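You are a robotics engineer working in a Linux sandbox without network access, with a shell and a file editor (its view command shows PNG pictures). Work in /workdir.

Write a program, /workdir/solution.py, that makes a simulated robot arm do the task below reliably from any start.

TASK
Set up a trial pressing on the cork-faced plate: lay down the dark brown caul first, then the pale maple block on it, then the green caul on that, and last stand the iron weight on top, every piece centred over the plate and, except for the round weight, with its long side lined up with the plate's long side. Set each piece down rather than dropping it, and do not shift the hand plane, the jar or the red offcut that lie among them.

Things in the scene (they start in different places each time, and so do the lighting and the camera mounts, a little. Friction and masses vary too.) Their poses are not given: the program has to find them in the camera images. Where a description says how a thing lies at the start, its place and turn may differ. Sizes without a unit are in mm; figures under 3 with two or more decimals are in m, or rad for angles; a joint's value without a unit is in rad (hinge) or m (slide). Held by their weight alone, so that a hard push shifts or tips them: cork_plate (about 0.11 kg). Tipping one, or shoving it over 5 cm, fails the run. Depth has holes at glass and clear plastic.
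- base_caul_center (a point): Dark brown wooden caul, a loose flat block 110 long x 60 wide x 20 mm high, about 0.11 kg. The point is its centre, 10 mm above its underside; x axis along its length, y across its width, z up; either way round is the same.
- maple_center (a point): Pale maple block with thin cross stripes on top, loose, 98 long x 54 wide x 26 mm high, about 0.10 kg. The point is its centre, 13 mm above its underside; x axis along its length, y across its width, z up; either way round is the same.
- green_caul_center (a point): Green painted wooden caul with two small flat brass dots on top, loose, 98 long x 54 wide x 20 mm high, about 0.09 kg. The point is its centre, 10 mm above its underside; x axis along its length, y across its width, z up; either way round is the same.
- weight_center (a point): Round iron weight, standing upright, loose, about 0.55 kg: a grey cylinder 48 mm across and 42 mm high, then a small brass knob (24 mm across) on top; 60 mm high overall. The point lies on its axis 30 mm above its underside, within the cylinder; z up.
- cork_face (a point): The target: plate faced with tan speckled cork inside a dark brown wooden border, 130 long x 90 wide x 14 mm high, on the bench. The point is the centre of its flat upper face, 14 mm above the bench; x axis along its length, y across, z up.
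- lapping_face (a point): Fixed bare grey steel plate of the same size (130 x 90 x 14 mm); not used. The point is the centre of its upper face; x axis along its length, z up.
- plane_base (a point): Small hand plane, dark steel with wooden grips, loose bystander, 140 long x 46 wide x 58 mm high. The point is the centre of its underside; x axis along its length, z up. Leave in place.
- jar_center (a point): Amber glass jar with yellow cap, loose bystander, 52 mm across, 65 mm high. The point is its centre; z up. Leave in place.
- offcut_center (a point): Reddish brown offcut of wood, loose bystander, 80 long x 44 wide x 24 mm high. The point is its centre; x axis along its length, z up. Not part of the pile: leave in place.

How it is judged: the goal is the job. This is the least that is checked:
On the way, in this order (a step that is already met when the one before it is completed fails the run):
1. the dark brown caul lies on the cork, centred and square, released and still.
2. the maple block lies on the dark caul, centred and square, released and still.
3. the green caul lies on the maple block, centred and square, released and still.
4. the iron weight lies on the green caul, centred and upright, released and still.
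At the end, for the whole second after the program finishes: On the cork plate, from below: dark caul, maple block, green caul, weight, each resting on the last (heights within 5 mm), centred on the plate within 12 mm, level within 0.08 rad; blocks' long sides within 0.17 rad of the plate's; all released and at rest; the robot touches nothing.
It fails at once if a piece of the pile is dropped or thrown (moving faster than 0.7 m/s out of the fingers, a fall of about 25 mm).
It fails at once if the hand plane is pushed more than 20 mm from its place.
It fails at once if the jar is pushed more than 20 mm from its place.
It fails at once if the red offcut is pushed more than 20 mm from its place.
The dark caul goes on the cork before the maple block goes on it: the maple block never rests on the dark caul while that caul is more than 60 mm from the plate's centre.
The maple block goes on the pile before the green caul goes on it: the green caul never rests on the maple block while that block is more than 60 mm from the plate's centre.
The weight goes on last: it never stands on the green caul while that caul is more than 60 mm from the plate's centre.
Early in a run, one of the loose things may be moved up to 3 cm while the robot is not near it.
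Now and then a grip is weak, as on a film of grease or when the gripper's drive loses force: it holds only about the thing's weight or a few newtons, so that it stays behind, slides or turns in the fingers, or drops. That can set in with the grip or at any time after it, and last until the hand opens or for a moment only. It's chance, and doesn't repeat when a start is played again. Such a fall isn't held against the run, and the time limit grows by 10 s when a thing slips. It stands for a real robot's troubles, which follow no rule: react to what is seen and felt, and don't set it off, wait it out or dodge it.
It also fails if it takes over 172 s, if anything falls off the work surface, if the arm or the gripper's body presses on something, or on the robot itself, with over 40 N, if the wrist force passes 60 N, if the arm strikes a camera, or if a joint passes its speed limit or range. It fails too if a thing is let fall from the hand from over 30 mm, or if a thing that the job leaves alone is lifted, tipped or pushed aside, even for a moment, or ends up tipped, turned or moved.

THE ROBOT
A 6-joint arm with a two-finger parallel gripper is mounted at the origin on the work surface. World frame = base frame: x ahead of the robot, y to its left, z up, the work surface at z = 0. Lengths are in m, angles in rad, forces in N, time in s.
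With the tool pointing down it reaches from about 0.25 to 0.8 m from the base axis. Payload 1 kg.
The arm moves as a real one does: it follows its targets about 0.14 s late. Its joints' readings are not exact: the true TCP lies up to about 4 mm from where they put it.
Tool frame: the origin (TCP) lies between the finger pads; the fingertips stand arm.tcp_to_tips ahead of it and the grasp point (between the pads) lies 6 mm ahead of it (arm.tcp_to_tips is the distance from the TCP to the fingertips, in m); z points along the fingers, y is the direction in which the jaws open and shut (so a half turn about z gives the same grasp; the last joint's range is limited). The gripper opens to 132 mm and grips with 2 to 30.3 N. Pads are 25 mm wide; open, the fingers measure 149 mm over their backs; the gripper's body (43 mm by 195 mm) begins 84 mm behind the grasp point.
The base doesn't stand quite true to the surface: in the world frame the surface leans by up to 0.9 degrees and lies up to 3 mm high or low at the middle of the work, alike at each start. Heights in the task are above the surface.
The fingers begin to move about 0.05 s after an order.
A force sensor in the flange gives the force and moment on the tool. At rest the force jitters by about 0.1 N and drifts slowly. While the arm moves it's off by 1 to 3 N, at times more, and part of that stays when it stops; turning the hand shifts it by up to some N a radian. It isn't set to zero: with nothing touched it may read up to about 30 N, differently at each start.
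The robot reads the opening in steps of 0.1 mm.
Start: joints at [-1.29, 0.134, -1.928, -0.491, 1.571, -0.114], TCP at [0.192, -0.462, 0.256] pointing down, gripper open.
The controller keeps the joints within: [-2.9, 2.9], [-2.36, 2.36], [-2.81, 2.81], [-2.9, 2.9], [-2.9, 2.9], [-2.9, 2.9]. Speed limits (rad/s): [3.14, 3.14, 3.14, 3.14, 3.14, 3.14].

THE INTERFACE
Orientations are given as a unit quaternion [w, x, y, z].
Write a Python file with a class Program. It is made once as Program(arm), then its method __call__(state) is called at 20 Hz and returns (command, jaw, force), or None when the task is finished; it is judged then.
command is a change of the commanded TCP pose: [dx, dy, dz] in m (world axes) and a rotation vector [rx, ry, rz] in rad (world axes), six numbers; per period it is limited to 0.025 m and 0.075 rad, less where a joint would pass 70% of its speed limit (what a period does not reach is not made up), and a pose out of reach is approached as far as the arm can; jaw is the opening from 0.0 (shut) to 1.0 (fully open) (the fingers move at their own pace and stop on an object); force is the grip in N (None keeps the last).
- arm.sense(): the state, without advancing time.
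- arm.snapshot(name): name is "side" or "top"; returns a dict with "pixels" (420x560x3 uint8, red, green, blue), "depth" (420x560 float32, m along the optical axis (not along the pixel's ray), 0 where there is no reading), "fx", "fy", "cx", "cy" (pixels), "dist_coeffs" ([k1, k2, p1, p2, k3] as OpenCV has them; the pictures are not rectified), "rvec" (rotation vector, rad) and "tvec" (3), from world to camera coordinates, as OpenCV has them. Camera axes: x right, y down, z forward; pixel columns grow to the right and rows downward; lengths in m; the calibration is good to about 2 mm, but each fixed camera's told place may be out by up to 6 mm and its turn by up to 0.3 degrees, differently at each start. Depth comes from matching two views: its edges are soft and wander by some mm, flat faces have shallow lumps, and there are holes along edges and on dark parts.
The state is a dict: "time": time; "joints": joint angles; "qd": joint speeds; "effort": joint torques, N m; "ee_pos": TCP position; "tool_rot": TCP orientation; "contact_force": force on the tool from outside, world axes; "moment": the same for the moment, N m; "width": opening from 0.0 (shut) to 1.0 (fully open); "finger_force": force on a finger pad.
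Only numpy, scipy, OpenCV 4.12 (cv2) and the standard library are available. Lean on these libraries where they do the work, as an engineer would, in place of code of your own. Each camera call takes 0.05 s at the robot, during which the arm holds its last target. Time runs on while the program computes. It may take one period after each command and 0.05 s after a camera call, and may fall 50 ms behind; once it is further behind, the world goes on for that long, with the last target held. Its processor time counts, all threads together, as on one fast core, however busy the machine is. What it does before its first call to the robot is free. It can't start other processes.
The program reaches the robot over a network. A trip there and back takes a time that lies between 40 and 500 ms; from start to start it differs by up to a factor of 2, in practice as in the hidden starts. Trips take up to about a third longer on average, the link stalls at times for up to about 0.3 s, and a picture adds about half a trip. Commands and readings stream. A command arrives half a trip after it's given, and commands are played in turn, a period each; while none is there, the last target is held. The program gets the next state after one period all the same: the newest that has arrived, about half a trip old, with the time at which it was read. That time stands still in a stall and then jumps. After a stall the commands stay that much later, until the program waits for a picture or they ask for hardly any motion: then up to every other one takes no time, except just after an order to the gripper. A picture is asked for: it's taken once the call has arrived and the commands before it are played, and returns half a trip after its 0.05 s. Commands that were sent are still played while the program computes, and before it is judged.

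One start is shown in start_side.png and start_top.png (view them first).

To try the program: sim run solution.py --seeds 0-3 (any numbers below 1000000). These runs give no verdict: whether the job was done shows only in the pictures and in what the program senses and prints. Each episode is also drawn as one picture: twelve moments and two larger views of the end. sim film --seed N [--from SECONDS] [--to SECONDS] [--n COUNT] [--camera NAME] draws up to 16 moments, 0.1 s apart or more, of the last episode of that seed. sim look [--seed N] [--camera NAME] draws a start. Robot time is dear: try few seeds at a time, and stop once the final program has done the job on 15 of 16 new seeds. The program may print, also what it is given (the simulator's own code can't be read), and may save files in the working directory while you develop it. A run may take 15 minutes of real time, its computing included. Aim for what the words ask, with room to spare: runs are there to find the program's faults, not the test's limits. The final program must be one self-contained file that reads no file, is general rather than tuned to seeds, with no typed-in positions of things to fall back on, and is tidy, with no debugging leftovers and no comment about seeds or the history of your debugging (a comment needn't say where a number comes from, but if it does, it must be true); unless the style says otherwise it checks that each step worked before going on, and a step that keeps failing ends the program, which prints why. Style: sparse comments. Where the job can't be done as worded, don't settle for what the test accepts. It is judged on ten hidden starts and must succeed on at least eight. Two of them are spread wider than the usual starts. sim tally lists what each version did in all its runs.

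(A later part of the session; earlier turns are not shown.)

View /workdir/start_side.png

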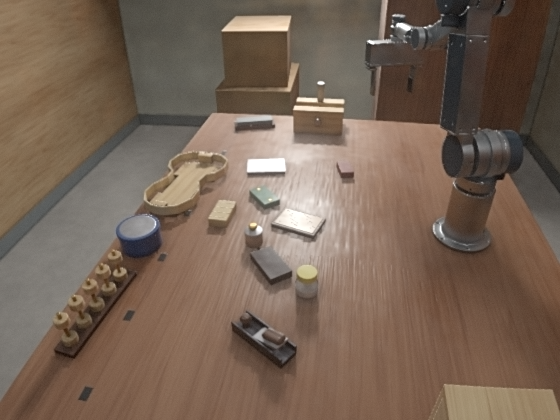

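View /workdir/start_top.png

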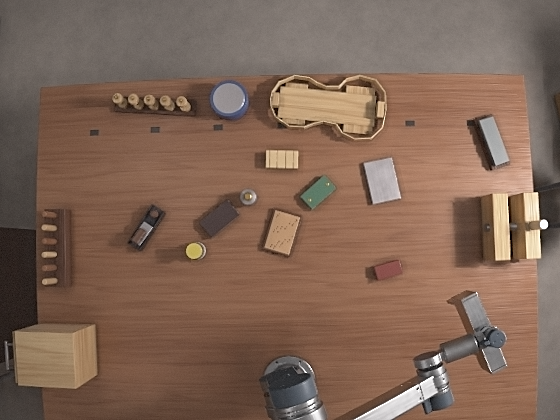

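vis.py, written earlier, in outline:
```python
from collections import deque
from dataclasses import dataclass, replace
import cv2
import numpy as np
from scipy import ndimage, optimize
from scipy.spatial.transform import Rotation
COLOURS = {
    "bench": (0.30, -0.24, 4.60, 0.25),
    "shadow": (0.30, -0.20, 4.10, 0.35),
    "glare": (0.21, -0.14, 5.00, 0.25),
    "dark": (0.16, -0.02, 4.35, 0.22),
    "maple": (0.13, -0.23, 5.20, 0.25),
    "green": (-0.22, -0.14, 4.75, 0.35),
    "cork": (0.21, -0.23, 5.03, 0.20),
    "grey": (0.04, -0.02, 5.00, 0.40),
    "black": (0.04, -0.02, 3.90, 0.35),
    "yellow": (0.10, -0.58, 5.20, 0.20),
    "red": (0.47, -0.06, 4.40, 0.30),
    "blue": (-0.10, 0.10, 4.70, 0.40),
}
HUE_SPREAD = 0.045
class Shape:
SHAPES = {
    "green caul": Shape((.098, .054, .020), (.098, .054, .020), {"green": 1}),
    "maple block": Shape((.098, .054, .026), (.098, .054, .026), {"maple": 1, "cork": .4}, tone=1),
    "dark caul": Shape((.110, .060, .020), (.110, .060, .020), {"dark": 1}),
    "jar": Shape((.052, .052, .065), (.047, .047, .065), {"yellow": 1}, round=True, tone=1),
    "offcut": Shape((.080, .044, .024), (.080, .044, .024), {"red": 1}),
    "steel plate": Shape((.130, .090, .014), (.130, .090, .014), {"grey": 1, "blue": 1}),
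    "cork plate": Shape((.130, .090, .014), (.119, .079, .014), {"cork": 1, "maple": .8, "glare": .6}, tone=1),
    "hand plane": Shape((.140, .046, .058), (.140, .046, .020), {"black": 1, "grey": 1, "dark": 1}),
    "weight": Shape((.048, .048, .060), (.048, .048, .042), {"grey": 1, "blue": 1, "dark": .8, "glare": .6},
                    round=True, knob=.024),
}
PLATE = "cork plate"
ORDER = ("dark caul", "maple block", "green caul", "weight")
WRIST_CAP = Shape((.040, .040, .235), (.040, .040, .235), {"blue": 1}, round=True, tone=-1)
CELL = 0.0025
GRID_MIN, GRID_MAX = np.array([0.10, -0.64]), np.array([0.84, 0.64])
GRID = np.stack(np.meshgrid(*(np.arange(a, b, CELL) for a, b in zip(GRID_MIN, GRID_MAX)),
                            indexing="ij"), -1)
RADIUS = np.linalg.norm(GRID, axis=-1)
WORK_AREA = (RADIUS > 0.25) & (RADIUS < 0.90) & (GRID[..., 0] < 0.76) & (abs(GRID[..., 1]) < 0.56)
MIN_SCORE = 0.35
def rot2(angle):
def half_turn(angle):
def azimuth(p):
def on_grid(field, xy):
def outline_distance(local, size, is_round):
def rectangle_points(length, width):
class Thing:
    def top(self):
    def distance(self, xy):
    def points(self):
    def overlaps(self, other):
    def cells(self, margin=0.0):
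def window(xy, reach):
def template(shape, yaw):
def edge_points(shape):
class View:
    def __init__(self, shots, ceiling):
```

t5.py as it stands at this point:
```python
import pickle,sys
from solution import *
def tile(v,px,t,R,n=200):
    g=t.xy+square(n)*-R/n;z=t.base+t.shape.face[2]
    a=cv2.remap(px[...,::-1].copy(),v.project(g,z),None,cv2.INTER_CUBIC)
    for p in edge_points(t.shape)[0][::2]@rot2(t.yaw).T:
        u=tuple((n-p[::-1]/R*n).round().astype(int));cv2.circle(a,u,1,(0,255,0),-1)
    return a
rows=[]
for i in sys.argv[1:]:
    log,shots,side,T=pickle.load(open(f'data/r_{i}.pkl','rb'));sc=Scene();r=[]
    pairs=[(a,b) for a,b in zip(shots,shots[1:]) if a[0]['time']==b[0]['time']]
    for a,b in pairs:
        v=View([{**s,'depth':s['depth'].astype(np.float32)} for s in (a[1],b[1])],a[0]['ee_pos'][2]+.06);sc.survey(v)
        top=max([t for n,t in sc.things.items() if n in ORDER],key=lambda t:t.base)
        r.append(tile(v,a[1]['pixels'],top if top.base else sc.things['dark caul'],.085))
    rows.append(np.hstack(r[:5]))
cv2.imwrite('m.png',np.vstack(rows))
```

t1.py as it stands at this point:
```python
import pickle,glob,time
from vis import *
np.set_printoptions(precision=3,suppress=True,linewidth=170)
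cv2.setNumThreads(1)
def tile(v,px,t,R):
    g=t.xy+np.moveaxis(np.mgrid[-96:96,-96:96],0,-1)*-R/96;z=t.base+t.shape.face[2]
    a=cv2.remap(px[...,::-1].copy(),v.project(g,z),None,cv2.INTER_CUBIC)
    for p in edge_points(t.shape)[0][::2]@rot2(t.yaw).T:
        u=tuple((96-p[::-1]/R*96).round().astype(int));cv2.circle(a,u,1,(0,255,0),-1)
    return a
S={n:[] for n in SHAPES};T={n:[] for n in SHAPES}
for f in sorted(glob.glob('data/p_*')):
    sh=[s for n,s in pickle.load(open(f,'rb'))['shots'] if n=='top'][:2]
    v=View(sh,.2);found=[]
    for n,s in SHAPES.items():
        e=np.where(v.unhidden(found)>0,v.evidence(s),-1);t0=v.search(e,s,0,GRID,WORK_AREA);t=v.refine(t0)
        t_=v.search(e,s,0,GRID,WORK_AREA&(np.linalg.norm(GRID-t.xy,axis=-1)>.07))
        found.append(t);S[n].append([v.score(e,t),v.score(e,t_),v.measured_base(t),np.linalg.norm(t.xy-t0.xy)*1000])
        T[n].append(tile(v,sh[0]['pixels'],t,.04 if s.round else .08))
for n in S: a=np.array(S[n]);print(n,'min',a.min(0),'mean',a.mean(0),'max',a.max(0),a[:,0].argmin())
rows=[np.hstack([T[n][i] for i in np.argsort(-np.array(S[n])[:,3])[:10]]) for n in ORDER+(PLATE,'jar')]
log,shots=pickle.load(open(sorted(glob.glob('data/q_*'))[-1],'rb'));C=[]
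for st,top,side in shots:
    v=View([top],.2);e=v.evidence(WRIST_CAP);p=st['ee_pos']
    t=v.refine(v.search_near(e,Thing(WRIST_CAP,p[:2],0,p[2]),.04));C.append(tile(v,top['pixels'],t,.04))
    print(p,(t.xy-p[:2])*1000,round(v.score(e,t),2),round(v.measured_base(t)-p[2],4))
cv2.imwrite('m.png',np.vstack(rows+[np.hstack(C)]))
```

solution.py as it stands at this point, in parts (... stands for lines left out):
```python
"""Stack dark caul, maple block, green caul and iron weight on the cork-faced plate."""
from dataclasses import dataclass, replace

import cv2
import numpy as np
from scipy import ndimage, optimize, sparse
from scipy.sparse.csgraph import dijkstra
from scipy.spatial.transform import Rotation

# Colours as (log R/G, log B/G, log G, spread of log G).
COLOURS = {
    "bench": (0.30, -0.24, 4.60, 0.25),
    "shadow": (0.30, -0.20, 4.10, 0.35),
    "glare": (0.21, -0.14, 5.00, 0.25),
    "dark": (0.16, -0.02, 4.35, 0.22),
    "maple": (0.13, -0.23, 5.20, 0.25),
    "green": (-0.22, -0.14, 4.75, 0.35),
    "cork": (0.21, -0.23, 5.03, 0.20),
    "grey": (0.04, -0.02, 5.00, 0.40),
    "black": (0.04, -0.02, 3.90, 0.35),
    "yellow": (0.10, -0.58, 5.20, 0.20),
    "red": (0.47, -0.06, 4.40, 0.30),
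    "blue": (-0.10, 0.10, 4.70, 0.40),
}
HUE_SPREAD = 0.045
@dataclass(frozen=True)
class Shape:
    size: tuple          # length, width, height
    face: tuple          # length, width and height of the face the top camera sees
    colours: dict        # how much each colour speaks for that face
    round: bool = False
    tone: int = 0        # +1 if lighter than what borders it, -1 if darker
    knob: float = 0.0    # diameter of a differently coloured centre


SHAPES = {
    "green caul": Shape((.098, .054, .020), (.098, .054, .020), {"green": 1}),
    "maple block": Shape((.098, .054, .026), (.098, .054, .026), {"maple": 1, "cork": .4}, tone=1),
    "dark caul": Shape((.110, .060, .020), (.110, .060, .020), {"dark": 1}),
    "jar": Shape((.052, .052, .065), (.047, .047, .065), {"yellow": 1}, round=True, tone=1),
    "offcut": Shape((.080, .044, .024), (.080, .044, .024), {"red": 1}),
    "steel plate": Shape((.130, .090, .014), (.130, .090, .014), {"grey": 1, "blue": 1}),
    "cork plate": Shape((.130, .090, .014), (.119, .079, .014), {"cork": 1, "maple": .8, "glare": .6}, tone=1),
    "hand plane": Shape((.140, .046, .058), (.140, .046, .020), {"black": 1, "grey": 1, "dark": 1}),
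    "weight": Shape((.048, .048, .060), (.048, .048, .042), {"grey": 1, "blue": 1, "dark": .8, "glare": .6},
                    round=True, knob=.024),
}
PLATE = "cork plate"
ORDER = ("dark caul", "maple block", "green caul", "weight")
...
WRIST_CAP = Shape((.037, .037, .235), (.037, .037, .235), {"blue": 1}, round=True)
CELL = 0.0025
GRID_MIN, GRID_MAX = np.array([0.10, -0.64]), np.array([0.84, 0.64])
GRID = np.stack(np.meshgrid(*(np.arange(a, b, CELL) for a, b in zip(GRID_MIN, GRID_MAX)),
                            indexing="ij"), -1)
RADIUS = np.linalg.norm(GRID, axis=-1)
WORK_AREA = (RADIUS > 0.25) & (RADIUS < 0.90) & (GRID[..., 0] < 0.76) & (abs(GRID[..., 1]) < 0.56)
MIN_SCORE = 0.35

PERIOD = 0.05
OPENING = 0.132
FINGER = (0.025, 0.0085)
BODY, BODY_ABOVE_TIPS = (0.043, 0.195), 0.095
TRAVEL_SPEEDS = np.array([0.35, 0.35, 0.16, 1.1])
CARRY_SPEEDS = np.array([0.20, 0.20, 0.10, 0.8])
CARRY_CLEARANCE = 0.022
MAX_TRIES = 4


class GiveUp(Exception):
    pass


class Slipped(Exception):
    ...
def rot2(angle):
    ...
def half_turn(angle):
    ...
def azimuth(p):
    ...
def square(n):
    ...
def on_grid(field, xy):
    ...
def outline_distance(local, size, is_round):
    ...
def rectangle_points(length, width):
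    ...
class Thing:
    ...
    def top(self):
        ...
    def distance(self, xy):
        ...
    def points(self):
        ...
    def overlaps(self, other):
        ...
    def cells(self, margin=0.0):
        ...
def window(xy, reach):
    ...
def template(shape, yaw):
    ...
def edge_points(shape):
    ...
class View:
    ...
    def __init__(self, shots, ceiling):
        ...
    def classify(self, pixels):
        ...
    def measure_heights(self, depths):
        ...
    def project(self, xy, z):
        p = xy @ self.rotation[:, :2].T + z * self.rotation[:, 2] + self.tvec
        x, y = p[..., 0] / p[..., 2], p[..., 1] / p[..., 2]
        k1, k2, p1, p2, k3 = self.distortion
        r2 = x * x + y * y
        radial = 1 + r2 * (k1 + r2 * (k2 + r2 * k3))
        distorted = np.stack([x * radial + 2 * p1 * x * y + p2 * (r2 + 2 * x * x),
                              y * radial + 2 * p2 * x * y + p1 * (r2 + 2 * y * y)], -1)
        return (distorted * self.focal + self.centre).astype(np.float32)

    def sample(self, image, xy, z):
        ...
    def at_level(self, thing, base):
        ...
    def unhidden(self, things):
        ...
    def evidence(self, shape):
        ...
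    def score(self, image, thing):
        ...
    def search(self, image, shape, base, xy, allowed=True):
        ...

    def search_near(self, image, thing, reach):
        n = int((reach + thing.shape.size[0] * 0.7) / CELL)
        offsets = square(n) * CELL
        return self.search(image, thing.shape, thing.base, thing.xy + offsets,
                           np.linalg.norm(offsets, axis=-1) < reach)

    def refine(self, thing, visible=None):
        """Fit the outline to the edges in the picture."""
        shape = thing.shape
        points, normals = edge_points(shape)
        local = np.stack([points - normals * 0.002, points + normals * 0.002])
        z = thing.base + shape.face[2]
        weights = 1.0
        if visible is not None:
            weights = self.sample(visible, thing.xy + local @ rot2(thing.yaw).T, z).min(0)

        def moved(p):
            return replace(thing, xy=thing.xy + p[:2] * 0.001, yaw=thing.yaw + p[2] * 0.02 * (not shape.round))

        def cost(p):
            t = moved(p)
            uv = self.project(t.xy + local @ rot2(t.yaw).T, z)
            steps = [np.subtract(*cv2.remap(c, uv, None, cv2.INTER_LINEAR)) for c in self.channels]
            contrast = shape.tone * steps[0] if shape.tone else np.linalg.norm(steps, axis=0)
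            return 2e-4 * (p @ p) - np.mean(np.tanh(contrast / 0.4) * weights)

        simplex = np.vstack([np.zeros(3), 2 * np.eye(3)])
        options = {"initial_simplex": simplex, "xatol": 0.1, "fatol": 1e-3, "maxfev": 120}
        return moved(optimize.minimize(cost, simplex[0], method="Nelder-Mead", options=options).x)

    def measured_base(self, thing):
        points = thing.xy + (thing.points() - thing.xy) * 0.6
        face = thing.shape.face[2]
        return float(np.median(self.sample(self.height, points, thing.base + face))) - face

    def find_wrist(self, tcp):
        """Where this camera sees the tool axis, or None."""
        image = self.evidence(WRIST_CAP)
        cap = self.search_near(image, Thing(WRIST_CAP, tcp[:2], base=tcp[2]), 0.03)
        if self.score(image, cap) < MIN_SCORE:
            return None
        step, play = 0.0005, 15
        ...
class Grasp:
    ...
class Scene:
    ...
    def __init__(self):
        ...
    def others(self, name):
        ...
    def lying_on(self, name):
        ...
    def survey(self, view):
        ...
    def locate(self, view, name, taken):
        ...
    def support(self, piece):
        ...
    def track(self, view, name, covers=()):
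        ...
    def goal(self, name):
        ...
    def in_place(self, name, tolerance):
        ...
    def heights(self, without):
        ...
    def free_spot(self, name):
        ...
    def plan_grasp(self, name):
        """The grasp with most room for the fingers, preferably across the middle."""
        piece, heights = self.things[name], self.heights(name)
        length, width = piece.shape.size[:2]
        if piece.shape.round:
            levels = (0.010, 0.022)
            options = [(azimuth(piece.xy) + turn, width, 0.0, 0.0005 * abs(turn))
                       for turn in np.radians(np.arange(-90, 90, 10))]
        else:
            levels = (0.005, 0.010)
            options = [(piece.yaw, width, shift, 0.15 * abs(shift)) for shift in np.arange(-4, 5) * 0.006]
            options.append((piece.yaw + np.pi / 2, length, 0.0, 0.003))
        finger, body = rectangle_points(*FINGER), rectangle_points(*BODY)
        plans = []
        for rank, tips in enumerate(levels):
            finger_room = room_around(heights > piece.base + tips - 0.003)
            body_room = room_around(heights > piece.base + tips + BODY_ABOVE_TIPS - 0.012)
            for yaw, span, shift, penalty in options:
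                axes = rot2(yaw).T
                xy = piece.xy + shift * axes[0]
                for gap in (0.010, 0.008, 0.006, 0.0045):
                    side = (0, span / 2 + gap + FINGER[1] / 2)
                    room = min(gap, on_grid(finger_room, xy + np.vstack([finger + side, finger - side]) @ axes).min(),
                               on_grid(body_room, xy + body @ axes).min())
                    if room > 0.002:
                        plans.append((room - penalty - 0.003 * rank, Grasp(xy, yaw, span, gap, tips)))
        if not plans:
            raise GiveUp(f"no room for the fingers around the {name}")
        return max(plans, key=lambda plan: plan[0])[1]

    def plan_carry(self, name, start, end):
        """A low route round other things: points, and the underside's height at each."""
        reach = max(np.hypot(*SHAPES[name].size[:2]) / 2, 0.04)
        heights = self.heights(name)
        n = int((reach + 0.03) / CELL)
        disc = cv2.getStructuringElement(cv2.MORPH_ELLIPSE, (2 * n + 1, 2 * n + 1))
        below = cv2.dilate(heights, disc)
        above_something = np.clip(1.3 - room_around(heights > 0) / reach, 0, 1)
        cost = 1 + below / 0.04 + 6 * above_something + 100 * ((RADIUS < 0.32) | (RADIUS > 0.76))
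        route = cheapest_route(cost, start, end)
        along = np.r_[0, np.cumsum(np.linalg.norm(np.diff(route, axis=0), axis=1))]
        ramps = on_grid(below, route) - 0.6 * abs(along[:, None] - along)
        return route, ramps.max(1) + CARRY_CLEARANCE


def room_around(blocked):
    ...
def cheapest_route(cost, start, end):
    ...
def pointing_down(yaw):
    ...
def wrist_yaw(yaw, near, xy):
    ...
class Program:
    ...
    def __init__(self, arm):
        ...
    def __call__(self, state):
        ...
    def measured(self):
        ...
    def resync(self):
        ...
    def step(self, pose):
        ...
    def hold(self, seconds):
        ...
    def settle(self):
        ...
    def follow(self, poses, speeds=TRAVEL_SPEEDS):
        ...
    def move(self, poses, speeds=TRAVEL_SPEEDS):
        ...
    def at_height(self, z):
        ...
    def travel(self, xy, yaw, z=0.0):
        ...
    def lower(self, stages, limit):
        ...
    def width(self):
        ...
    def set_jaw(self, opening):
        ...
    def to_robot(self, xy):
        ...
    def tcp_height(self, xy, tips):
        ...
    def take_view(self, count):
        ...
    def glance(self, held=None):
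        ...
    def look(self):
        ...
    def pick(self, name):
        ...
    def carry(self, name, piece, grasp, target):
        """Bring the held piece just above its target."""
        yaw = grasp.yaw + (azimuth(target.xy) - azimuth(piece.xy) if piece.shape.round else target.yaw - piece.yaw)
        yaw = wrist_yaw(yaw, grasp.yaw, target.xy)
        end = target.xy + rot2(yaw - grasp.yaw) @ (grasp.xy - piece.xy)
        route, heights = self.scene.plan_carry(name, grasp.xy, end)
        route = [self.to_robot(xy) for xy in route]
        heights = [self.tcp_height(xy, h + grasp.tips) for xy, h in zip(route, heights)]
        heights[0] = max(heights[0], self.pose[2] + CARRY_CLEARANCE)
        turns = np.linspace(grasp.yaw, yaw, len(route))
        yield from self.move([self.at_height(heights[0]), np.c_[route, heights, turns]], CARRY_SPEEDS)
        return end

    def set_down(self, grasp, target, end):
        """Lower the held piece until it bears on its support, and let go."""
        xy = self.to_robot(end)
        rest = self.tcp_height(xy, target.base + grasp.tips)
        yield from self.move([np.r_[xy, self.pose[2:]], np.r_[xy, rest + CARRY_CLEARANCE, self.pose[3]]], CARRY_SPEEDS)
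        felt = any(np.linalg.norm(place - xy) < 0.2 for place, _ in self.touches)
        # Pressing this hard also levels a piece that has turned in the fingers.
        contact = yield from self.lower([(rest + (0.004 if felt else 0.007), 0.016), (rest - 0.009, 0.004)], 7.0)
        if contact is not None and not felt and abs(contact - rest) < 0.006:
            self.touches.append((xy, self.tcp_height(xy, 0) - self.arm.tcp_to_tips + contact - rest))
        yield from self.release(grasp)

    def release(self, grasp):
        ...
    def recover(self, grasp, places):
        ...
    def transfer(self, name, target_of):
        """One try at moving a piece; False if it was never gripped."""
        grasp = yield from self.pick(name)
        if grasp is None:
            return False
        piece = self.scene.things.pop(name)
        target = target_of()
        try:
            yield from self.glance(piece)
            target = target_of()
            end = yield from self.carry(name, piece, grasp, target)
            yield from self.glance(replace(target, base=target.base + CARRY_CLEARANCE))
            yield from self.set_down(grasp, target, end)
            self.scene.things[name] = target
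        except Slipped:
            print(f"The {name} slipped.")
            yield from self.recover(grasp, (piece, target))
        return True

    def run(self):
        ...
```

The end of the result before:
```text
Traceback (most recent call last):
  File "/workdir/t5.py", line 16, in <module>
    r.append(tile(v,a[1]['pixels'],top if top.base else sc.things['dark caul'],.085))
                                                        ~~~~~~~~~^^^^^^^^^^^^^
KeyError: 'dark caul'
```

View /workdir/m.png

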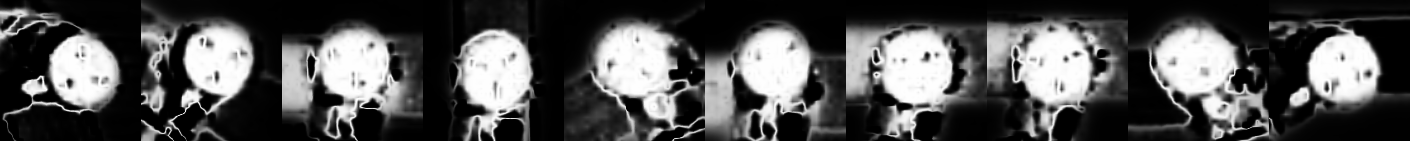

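```bash
cd /workdir; python3 - <<'E'
s=open('t5.py').read()
s=s.replace("    for a,b in pairs:\n","    for k,(a,b) in enumerate(pairs):\n        if k:\n            v=View([{**a[1],'depth':a[1]['depth'].astype(np.float32)}],.27)\n            for n in ORDER:\n                if sc.things[n].base==0:\n                    g=sc.goal(n)\n                    if v.score(v.evidence(g.shape),g)>.25: sc.things[n]=g\n                    break\n")
open('t5.py','w').write(s)
E
python3 t5.py 871948601 869949641; cat > lg.py <<'E'
import pickle,sys,numpy as np
np.set_printoptions(precision=1,suppress=True,linewidth=200)
L=np.array(pickle.load(open(f'data/r_{sys.argv[1]}.pkl','rb'))[0])
for l in L[(L[:,0]>float(sys.argv[2]))&(L[:,0]<float(sys.argv[3]))][::int(sys.argv[4])]: print(f'{l[0]:.2f} cz {l[3]*1e3:.1f}',l[5:8]*1e3,l[8:11],(l[11:14]*100),l[14:16])
E
python3 lg.py 869949641 89.5 97.6 2
```

View /workdir/m.png

```text
89.53 cz 31.6 [453.1 104.   35.2] [ -1.5  -3.  -20.4] [33.9  2.5 -2. ] [68.  0.]
89.62 cz 30.2 [453.2 104.   33.8] [ -1.2  -2.8 -19.6] [34.3  2.6 -1.8] [68.  0.]
89.72 cz 28.8 [453.2 104.   32.4] [ -0.9  -3.5 -19.9] [34.5  1.7 -1.8] [68.  0.]
89.82 cz 27.4 [453.2 104.   31.1] [ -1.2  -3.2 -18.7] [32.2  2.2 -2.4] [68.  0.]
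89.93 cz 26.9 [453.2 104.   29.5] [ -1.2  -3.9 -20. ] [33.   1.8 -3. ] [68.  0.]
90.03 cz 26.9 [453.2 104.   28.2] [ -1.2  -2.9 -19.5] [33.3  3.5 -3.1] [68.  0.]
90.12 cz 26.9 [453.2 104.   26.9] [  0.   -2.9 -20.6] [33.2  4.  -0.7] [68.  0.]
90.22 cz 26.9 [453.1 104.   26.3] [ -1.1  -2.  -20.5] [32.   3.  -0.3] [68.  0.]
90.33 cz 26.9 [453.2 104.   26.3] [ -1.2  -2.2 -20.5] [34.1  3.2 -2.6] [68.  0.]
90.42 cz 26.9 [453.3 104.   26.3] [ -1.4  -2.5 -20.2] [32.5  2.4 -1.4] [68.  0.]
90.53 cz 26.9 [453.3 104.   26.3] [ -1.   -2.  -20.3] [33.3  0.1 -3.4] [66.2  0. ]
90.62 cz 26.9 [453.3 103.4  26.3] [  0.3  -9.1 -21.4] [-12.6   1.3  -1.1] [47.6  4.6]
90.72 cz 26.9 [453.3 103.8  26.3] [ -1.2  -2.9 -21.4] [32.5  6.7 -1.5] [47.2 22. ]
90.83 cz 26.9 [453.3 103.8  26.3] [ -0.9  -2.9 -21.1] [33.8  6.8 -1.5] [47.2 22. ]
90.92 cz 26.9 [453.3 103.8  26.3] [ -1.   -2.6 -21.1] [33.7  5.5 -0.7] [47.2 22. ]
91.02 cz 26.9 [453.3 103.8  26.3] [ -0.9  -2.9 -21.6] [32.6  6.  -1.1] [47.2 22. ]
91.54 cz 27.6 [453.3 103.8  26.3] [ -2.5  -3.  -17.7] [30.1 33.3 -2.1] [47.2 22. ]
91.64 cz 31.1 [453.3 103.8  26.3] [ -2.4  -3.2 -17.7] [29.9 33.7 -1.8] [47.2 22. ]
91.74 cz 37.1 [453.3 103.8  26.3] [ -2.5  -3.4 -17.6] [28.6 31.4 -2.3] [47.2 22. ]
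91.84 cz 43.4 [453.3 103.8  26.3] [ -2.7  -3.4 -17.5] [29.5 32.2 -3.1] [47.2 22. ]
91.94 cz 47.5 [452.1 103.7  26.8] [ -1.8  -2.4 -25.5] [39.7  4.3 -4.5] [47.2 22. ]
92.03 cz 48.8 [452.6 103.7  31.9] [ -1.2  -2.8 -25.9] [45.9  8.2 -2.4] [47.1 22. ]
92.14 cz 48.7 [453.8 101.7  39. ] [ -2.   -3.  -26.3] [47.3 11.4 -0.7] [46.9 22. ]
92.24 cz 49.7 [459.6  97.3  43.8] [ -1.2  -3.2 -26.8] [37.  11.7 -2.4] [46.9 22. ]
92.34 cz 52.7 [472.9  91.5  48.6] [ -1.3  -3.2 -26.5] [33.8  8.3 -3.2] [46.9 22. ]
92.44 cz 57.9 [490.   86.2  51.1] [ -0.9  -3.3 -27.7] [31.2  1.7 -3.3] [46.9 22. ]
92.54 cz 65.0 [507.6  82.8  51.8] [  0.5  -3.5 -26.9] [31.4 -1.  -1.7] [46.9 22. ]
92.64 cz 72.5 [524.8  81.3  54. ] [ -0.9  -3.5 -26.9] [33.1 -3.7 -1.6] [46.9 22. ]
92.74 cz 80.1 [540.6  80.9  58.4] [  0.9  -3.8 -27.8] [34.6 -4.4 -2.2] [46.9 22. ]
92.84 cz 87.7 [554.7  80.8  64.7] [ -0.9  -2.7 -25.9] [35.3 -3.2 -3.4] [46.9 22. ]
92.95 cz 95.2 [568.9  80.5  72.7] [ -0.8  -2.6 -26. ] [36.1 -1.7 -0.8] [46.9 22. ]
93.04 cz 102.8 [580.6  79.9  79.7] [ -1.1  -3.5 -25.9] [34.5 -3.7 -3. ] [46.9 22. ]
93.14 cz 110.4 [593.2  78.4  87.3] [ -0.9  -2.8 -26.7] [38.2 -1.6 -3. ] [46.9 22. ]
93.24 cz 117.8 [605.3  75.3  94.9] [ -1.5  -2.5 -26.5] [40.  -5.  -2.3] [46.9 22. ]
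93.34 cz 123.3 [616.6  70.2 102.4] [ -0.2  -2.4 -26.5] [39.2 -6.1 -1.6] [46.9 22. ]
93.44 cz 126.6 [626.4  63.  110. ] [ -0.9  -3.  -27. ] [38.8 -8.  -0.3] [46.9 22. ]
93.54 cz 127.7 [634.6  53.6 117.4] [ -2.1  -2.3 -26.7] [40.4 -7.4 -0.3] [46.9 22. ]
93.64 cz 127.6 [640.8  41.4 123.1] [ -0.8  -3.2 -25.2] [40.1 -7.4 -1.1] [46.9 22. ]
93.74 cz 127.5 [644.6  26.2 126.1] [  0.8  -3.1 -26.6] [39.7 -7.5  0.3] [46.9 22. ]
93.84 cz 127.4 [646.6   8.4 127. ] [ -1.5  -3.3 -26.1] [36.6 -8.3 -1.9] [46.9 22. ]
93.94 cz 127.3 [647.5 -10.8 126.8] [ -0.8  -3.2 -26.1] [33.8 -5.9 -1.1] [46.9 22. ]
94.04 cz 127.3 [648.2 -30.1 126.6] [ -0.4  -3.7 -26.7] [26.9 -5.3 -1. ] [46.9 22. ]
94.14 cz 127.3 [649.  -46.5 126.6] [ -1.5  -4.5 -26. ] [22.  -7.9 -1. ] [46.9 22. ]
94.24 cz 127.3 [649.7 -57.9 126.6] [ -0.9  -3.6 -26. ] [22.3 -8.2  1. ] [46.9 22. ]
94.35 cz 127.3 [650.2 -63.8 126.6] [ -0.1  -3.8 -26.4] [26.2 -8.6  0.4] [46.9 22. ]
94.44 cz 127.3 [650.4 -64.9 126.6] [ -0.4  -3.8 -26.1] [29.4 -8.   0.6] [46.9 22. ]
94.54 cz 126.6 [650.4 -64.9 126.6] [ -0.5  -2.5 -26. ] [32.  -8.2  1.5] [46.9 22. ]
95.10 cz 126.8 [650.5 -65.5 126.8] [ -0.3  -2.9 -26. ] [33.2 -6.3  1.5] [46.9 22. ]
95.21 cz 127.0 [650.5 -65.5 126.8] [ -0.4  -3.  -25.9] [33.1 -8.2  2.4] [46.9 22. ]
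95.32 cz 127.2 [650.5 -65.5 126.8] [ -0.6  -2.6 -26.1] [32.7 -7.9 -0.5] [46.9 22. ]
95.41 cz 127.3 [650.5 -65.5 126.8] [ -0.3  -2.6 -26.1] [33.3 -7.7 -0.2] [46.9 22. ]
95.51 cz 127.3 [650.5 -65.5 126.8] [ -0.4  -2.6 -26.1] [32.9 -7.1  1.5] [46.9 22. ]
95.61 cz 127.3 [650.5 -65.5 126.7] [ -0.5  -2.6 -26.1] [32.3 -7.   0.8] [46.9 22. ]
95.71 cz 126.9 [650.6 -65.7 126.9] [ -0.8  -3.2 -25.8] [31.9 -8.6 -0.1] [46.9 22. ]
95.81 cz 126.9 [650.9 -66.  127.2] [ -1.3  -3.6 -26.8] [34.1 -9.8 -0.5] [46.9 22. ]
95.91 cz 126.1 [650.9 -66.1 127.2] [ -1.6  -3.6 -26.6] [32.9 -7.2 -1.3] [46.9 22. ]
96.01 cz 124.5 [651.1 -66.1 127.4] [ -1.3  -3.3 -26.5] [34.9 -9.3 -2.3] [46.9 22. ]
96.11 cz 122.9 [651.3 -66.1 127.5] [ -1.3  -3.4 -26.7] [37.1 -6.2  0.5] [46.9 22. ]
96.21 cz 121.3 [651.7 -66.3 127.4] [ -0.4  -3.2 -26.6] [32.1 -5.5 -0.1] [46.9 22. ]
96.30 cz 119.7 [651.9 -66.3 126.3] [ -0.4  -3.8 -26.6] [33.4 -7.4  2. ] [46.9 22. ]
96.41 cz 118.1 [652.3 -66.4 124.8] [ -0.8  -4.1 -26.1] [32.  -6.9  0.4] [46.9 22. ]
96.51 cz 116.5 [652.4 -66.5 123.3] [ -1.2  -4.  -25.9] [33.1 -9.3 -0.1] [46.9 22. ]
96.61 cz 114.9 [651.8 -66.4 121.1] [ -0.4  -2.9 -26.3] [34.1 -6.5 -0.7] [46.9 22. ]
96.71 cz 113.3 [651.4 -66.3 119. ] [ -0.2  -3.7 -26.6] [32.6 -7.3  1.9] [46.9 22. ]
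96.81 cz 111.7 [651.9 -66.4 118.3] [ -1.6  -2.8 -20.2] [40.7 22.1 -0.8] [46.9 22. ]
96.91 cz 118.6 [652.7 -66.5 118.3] [ -3.3  -3.4 -14.8] [53.6 51.8  0.3] [46.9 22. ]
97.01 cz 118.6 [653.6 -66.7 118.3] [-4.3 -2.8 -9.8] [63.6 65.6  0.2] [46.9 22. ]
97.11 cz 118.6 [653.7 -66.7 118.3] [ -2.2  -3.1 -10.1] [55.9 25.5 -1.7] [46.9 22. ]
97.22 cz 118.6 [653.1 -66.6 118.3] [  1.4  -4.3 -13.7] [ 32.3 -37.6  -1.1] [46.9 22. ]
97.31 cz 118.6 [651.7 -66.3 117.1] [ -0.5  -3.9 -19.3] [34.4 -8.6 -0.8] [55.3  0. ]
97.41 cz 118.6 [651.2 -66.3 116.7] [ -1.2  -3.8 -20.2] [34.2 -8.3 -0.7] [59.5  0. ]
97.51 cz 119.8 [651.1 -66.2 117.3] [ -1.2  -3.3 -20.9] [34.  -5.3 -1.9] [60.  0.]
```

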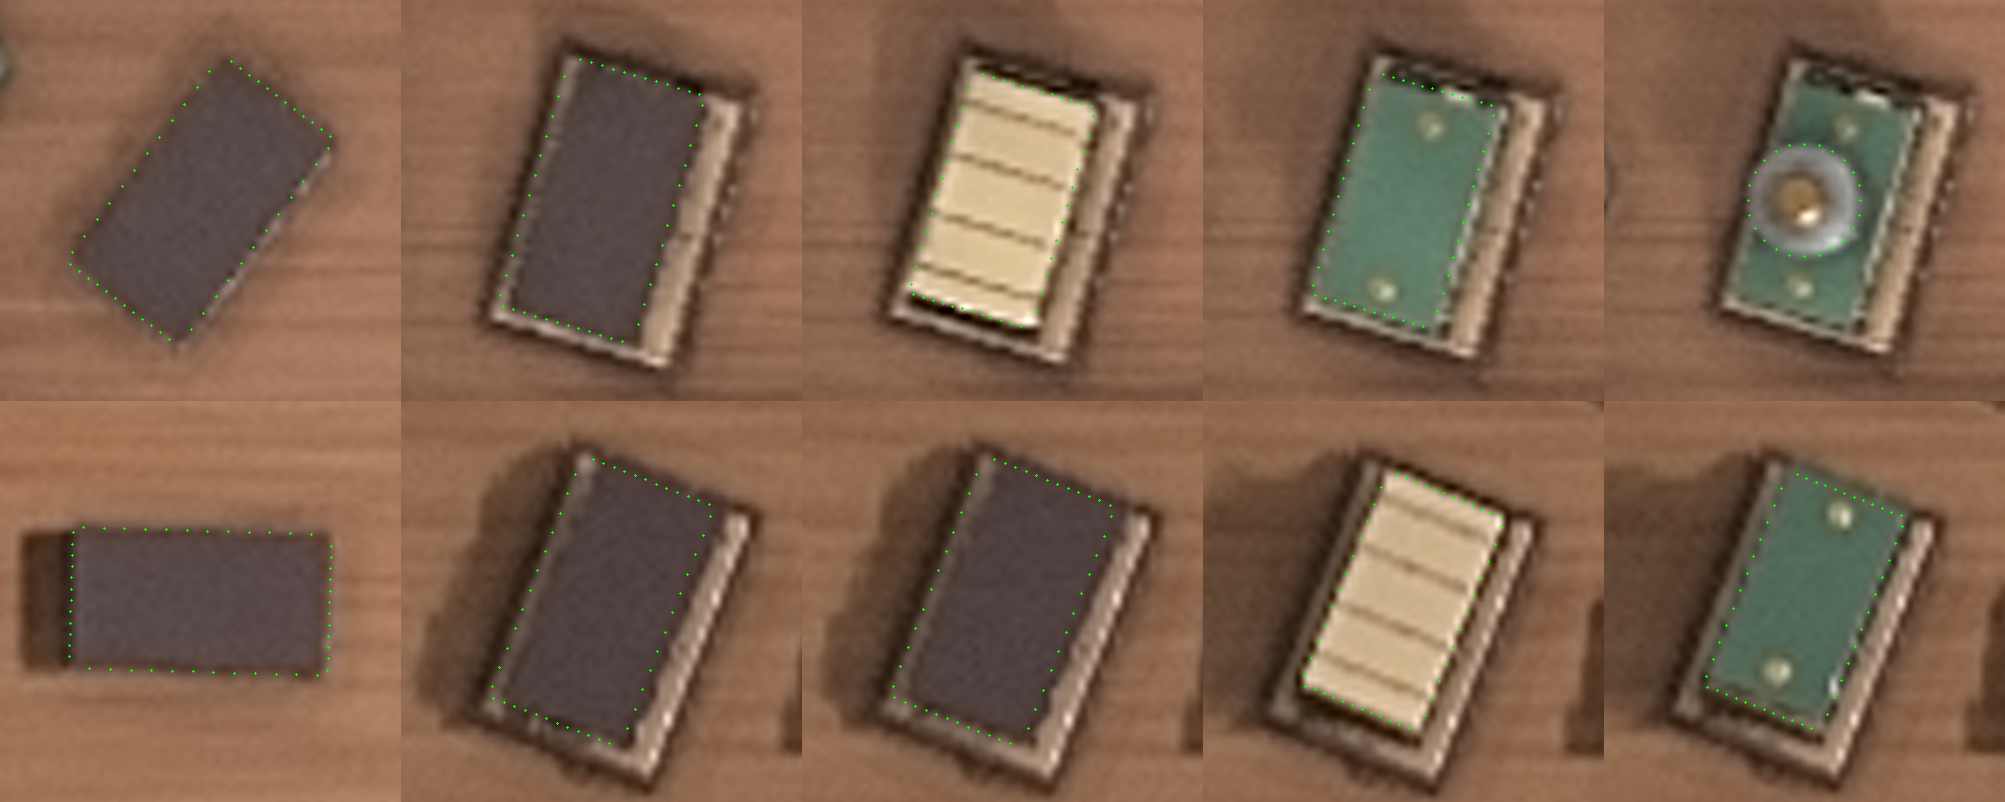

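```bash
cd /workdir; python3 - <<'E'
s=open('solution.py').read()
a=s.index('    def refine');b=s.index('    def measured_base')
s=s[:a]+'''    def refine(self, thing, visible=None):
        """Fit the outline to the edges in the picture."""
        shape = thing.shape
        points, normals = edge_points(shape)
        z = np.full(len(points), thing.base + shape.face[2])
        if shape.tone < 0:
            # A dark thing's side faces merge with its top, so its near edges show at its foot.
            z[normals @ rot2(thing.yaw).T @ (self.origin[:2] - thing.xy) > 0] = thing.base
        local = np.stack([points - normals * 0.002, points + normals * 0.002])
        weights = 1.0
        if visible is not None:
            weights = self.sample(visible, thing.xy + local @ rot2(thing.yaw).T, z).min(0)

        def cost(shifts, turn):
            xy = thing.xy + local @ rot2(thing.yaw + turn).T + shifts[:, None, None]
            uv = self.project(xy, z).reshape(-1, len(points), 2)
            values = np.array([cv2.remap(c, uv, None, cv2.INTER_LINEAR) for c in self.channels])
            steps = values[:, 0::2] - values[:, 1::2]
            contrast = shape.tone * (steps[0] - steps[2] / 2) if shape.tone else np.linalg.norm(steps, axis=0)
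            return 300 * (shifts ** 2).sum(1) - np.mean(np.tanh(contrast / 0.5) * weights, 1)

        shift, turn = np.zeros(2), 0.0
        for step in (0.002, 0.0007, 0.00025):
            shifts = shift + square(4 if step > 0.001 else 2).reshape(-1, 2) * step
            turns = [0.0] if shape.round else turn + np.arange(-3, 4) * step * 20
            costs = np.array([cost(shifts, t) for t in turns])
            i, j = np.unravel_index(costs.argmin(), costs.shape)
            shift, turn = shifts[j], turns[i]
        return replace(thing, xy=thing.xy + shift, yaw=thing.yaw + turn)

'''+s[b:]
s=s.replace("+ z * self.rotation[:, 2]","+ np.multiply.outer(z, self.rotation[:, 2])").replace("ndimage, optimize, sparse","ndimage, sparse")
s=s.replace('{"dark": 1}),','{"dark": 1}, tone=-1),')
s=s.replace("CARRY_CLEARANCE = 0.022\n","")
s=s.replace('''    knob: float = 0.0    # diameter of a differently coloured centre
''','''    knob: float = 0.0    # diameter of a differently coloured centre

    @property
    def clearance(self):
        """Room kept under a carried piece: more than it can slide down in the fingers."""
        return min(self.face[2] + 0.002, 0.037)
''')
s=s.replace("ramps.max(1) + CARRY_CLEARANCE","ramps.max(1) + SHAPES[name].clearance").replace("self.pose[2] + CARRY_CLEARANCE","self.pose[2] + piece.shape.clearance").replace("rest + CARRY_CLEARANCE","rest + target.shape.clearance").replace("target.base + CARRY_CLEARANCE","target.base + target.shape.clearance")
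s=s.replace("0.15 * abs(shift)","0.25 * abs(shift)").replace("length, 0.0, 0.003))","length, 0.0, 0.002))")
open('solution.py','w').write(s)
E
sed -i 's/from vis import/from solution import/' t1.py; python3 t5.py 871948601 869949641; cp m.png m2.png; python3 t1.py | head -9
```

View /workdir/m2.png

View /workdir/m.png

```text
green caul min [ 0.705  0.037 -0.007  0.   ] mean [ 0.811  0.062 -0.001  1.404] max [0.885 0.088 0.003 3.373] 27
maple block min [ 0.599  0.152 -0.006  0.   ] mean [ 0.753  0.203 -0.001  0.886] max [0.823 0.247 0.006 1.476] 26
dark caul min [ 0.601  0.163 -0.005  0.25 ] mean [ 0.775  0.254 -0.001  2.664] max [0.848 0.345 0.006 7.264] 17
jar min [ 0.332  0.039 -0.009  3.129] mean [ 0.459  0.084 -0.003  5.584] max [0.561 0.14  0.004 8.797] 18
offcut min [ 0.649  0.001 -0.005  0.7  ] mean [ 0.766  0.011 -0.001  2.992] max [0.861 0.04  0.004 5.877] 14
steel plate min [ 0.878  0.216 -0.004  0.2  ] mean [ 0.909  0.23  -0.     1.026] max [0.93  0.245 0.003 1.818] 10
cork plate min [ 0.651  0.169 -0.005  0.2  ] mean [ 0.753  0.253 -0.001  0.939] max [0.792 0.355 0.003 1.701] 29
hand plane min [0.418 0.187 0.002 0.492] mean [0.622 0.243 0.007 3.088] max [0.745 0.312 0.015 6.   ] 27
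weight min [ 0.496  0.002 -0.     0.283] mean [0.637 0.074 0.004 1.313] max [0.718 0.122 0.011 3.182] 11
```

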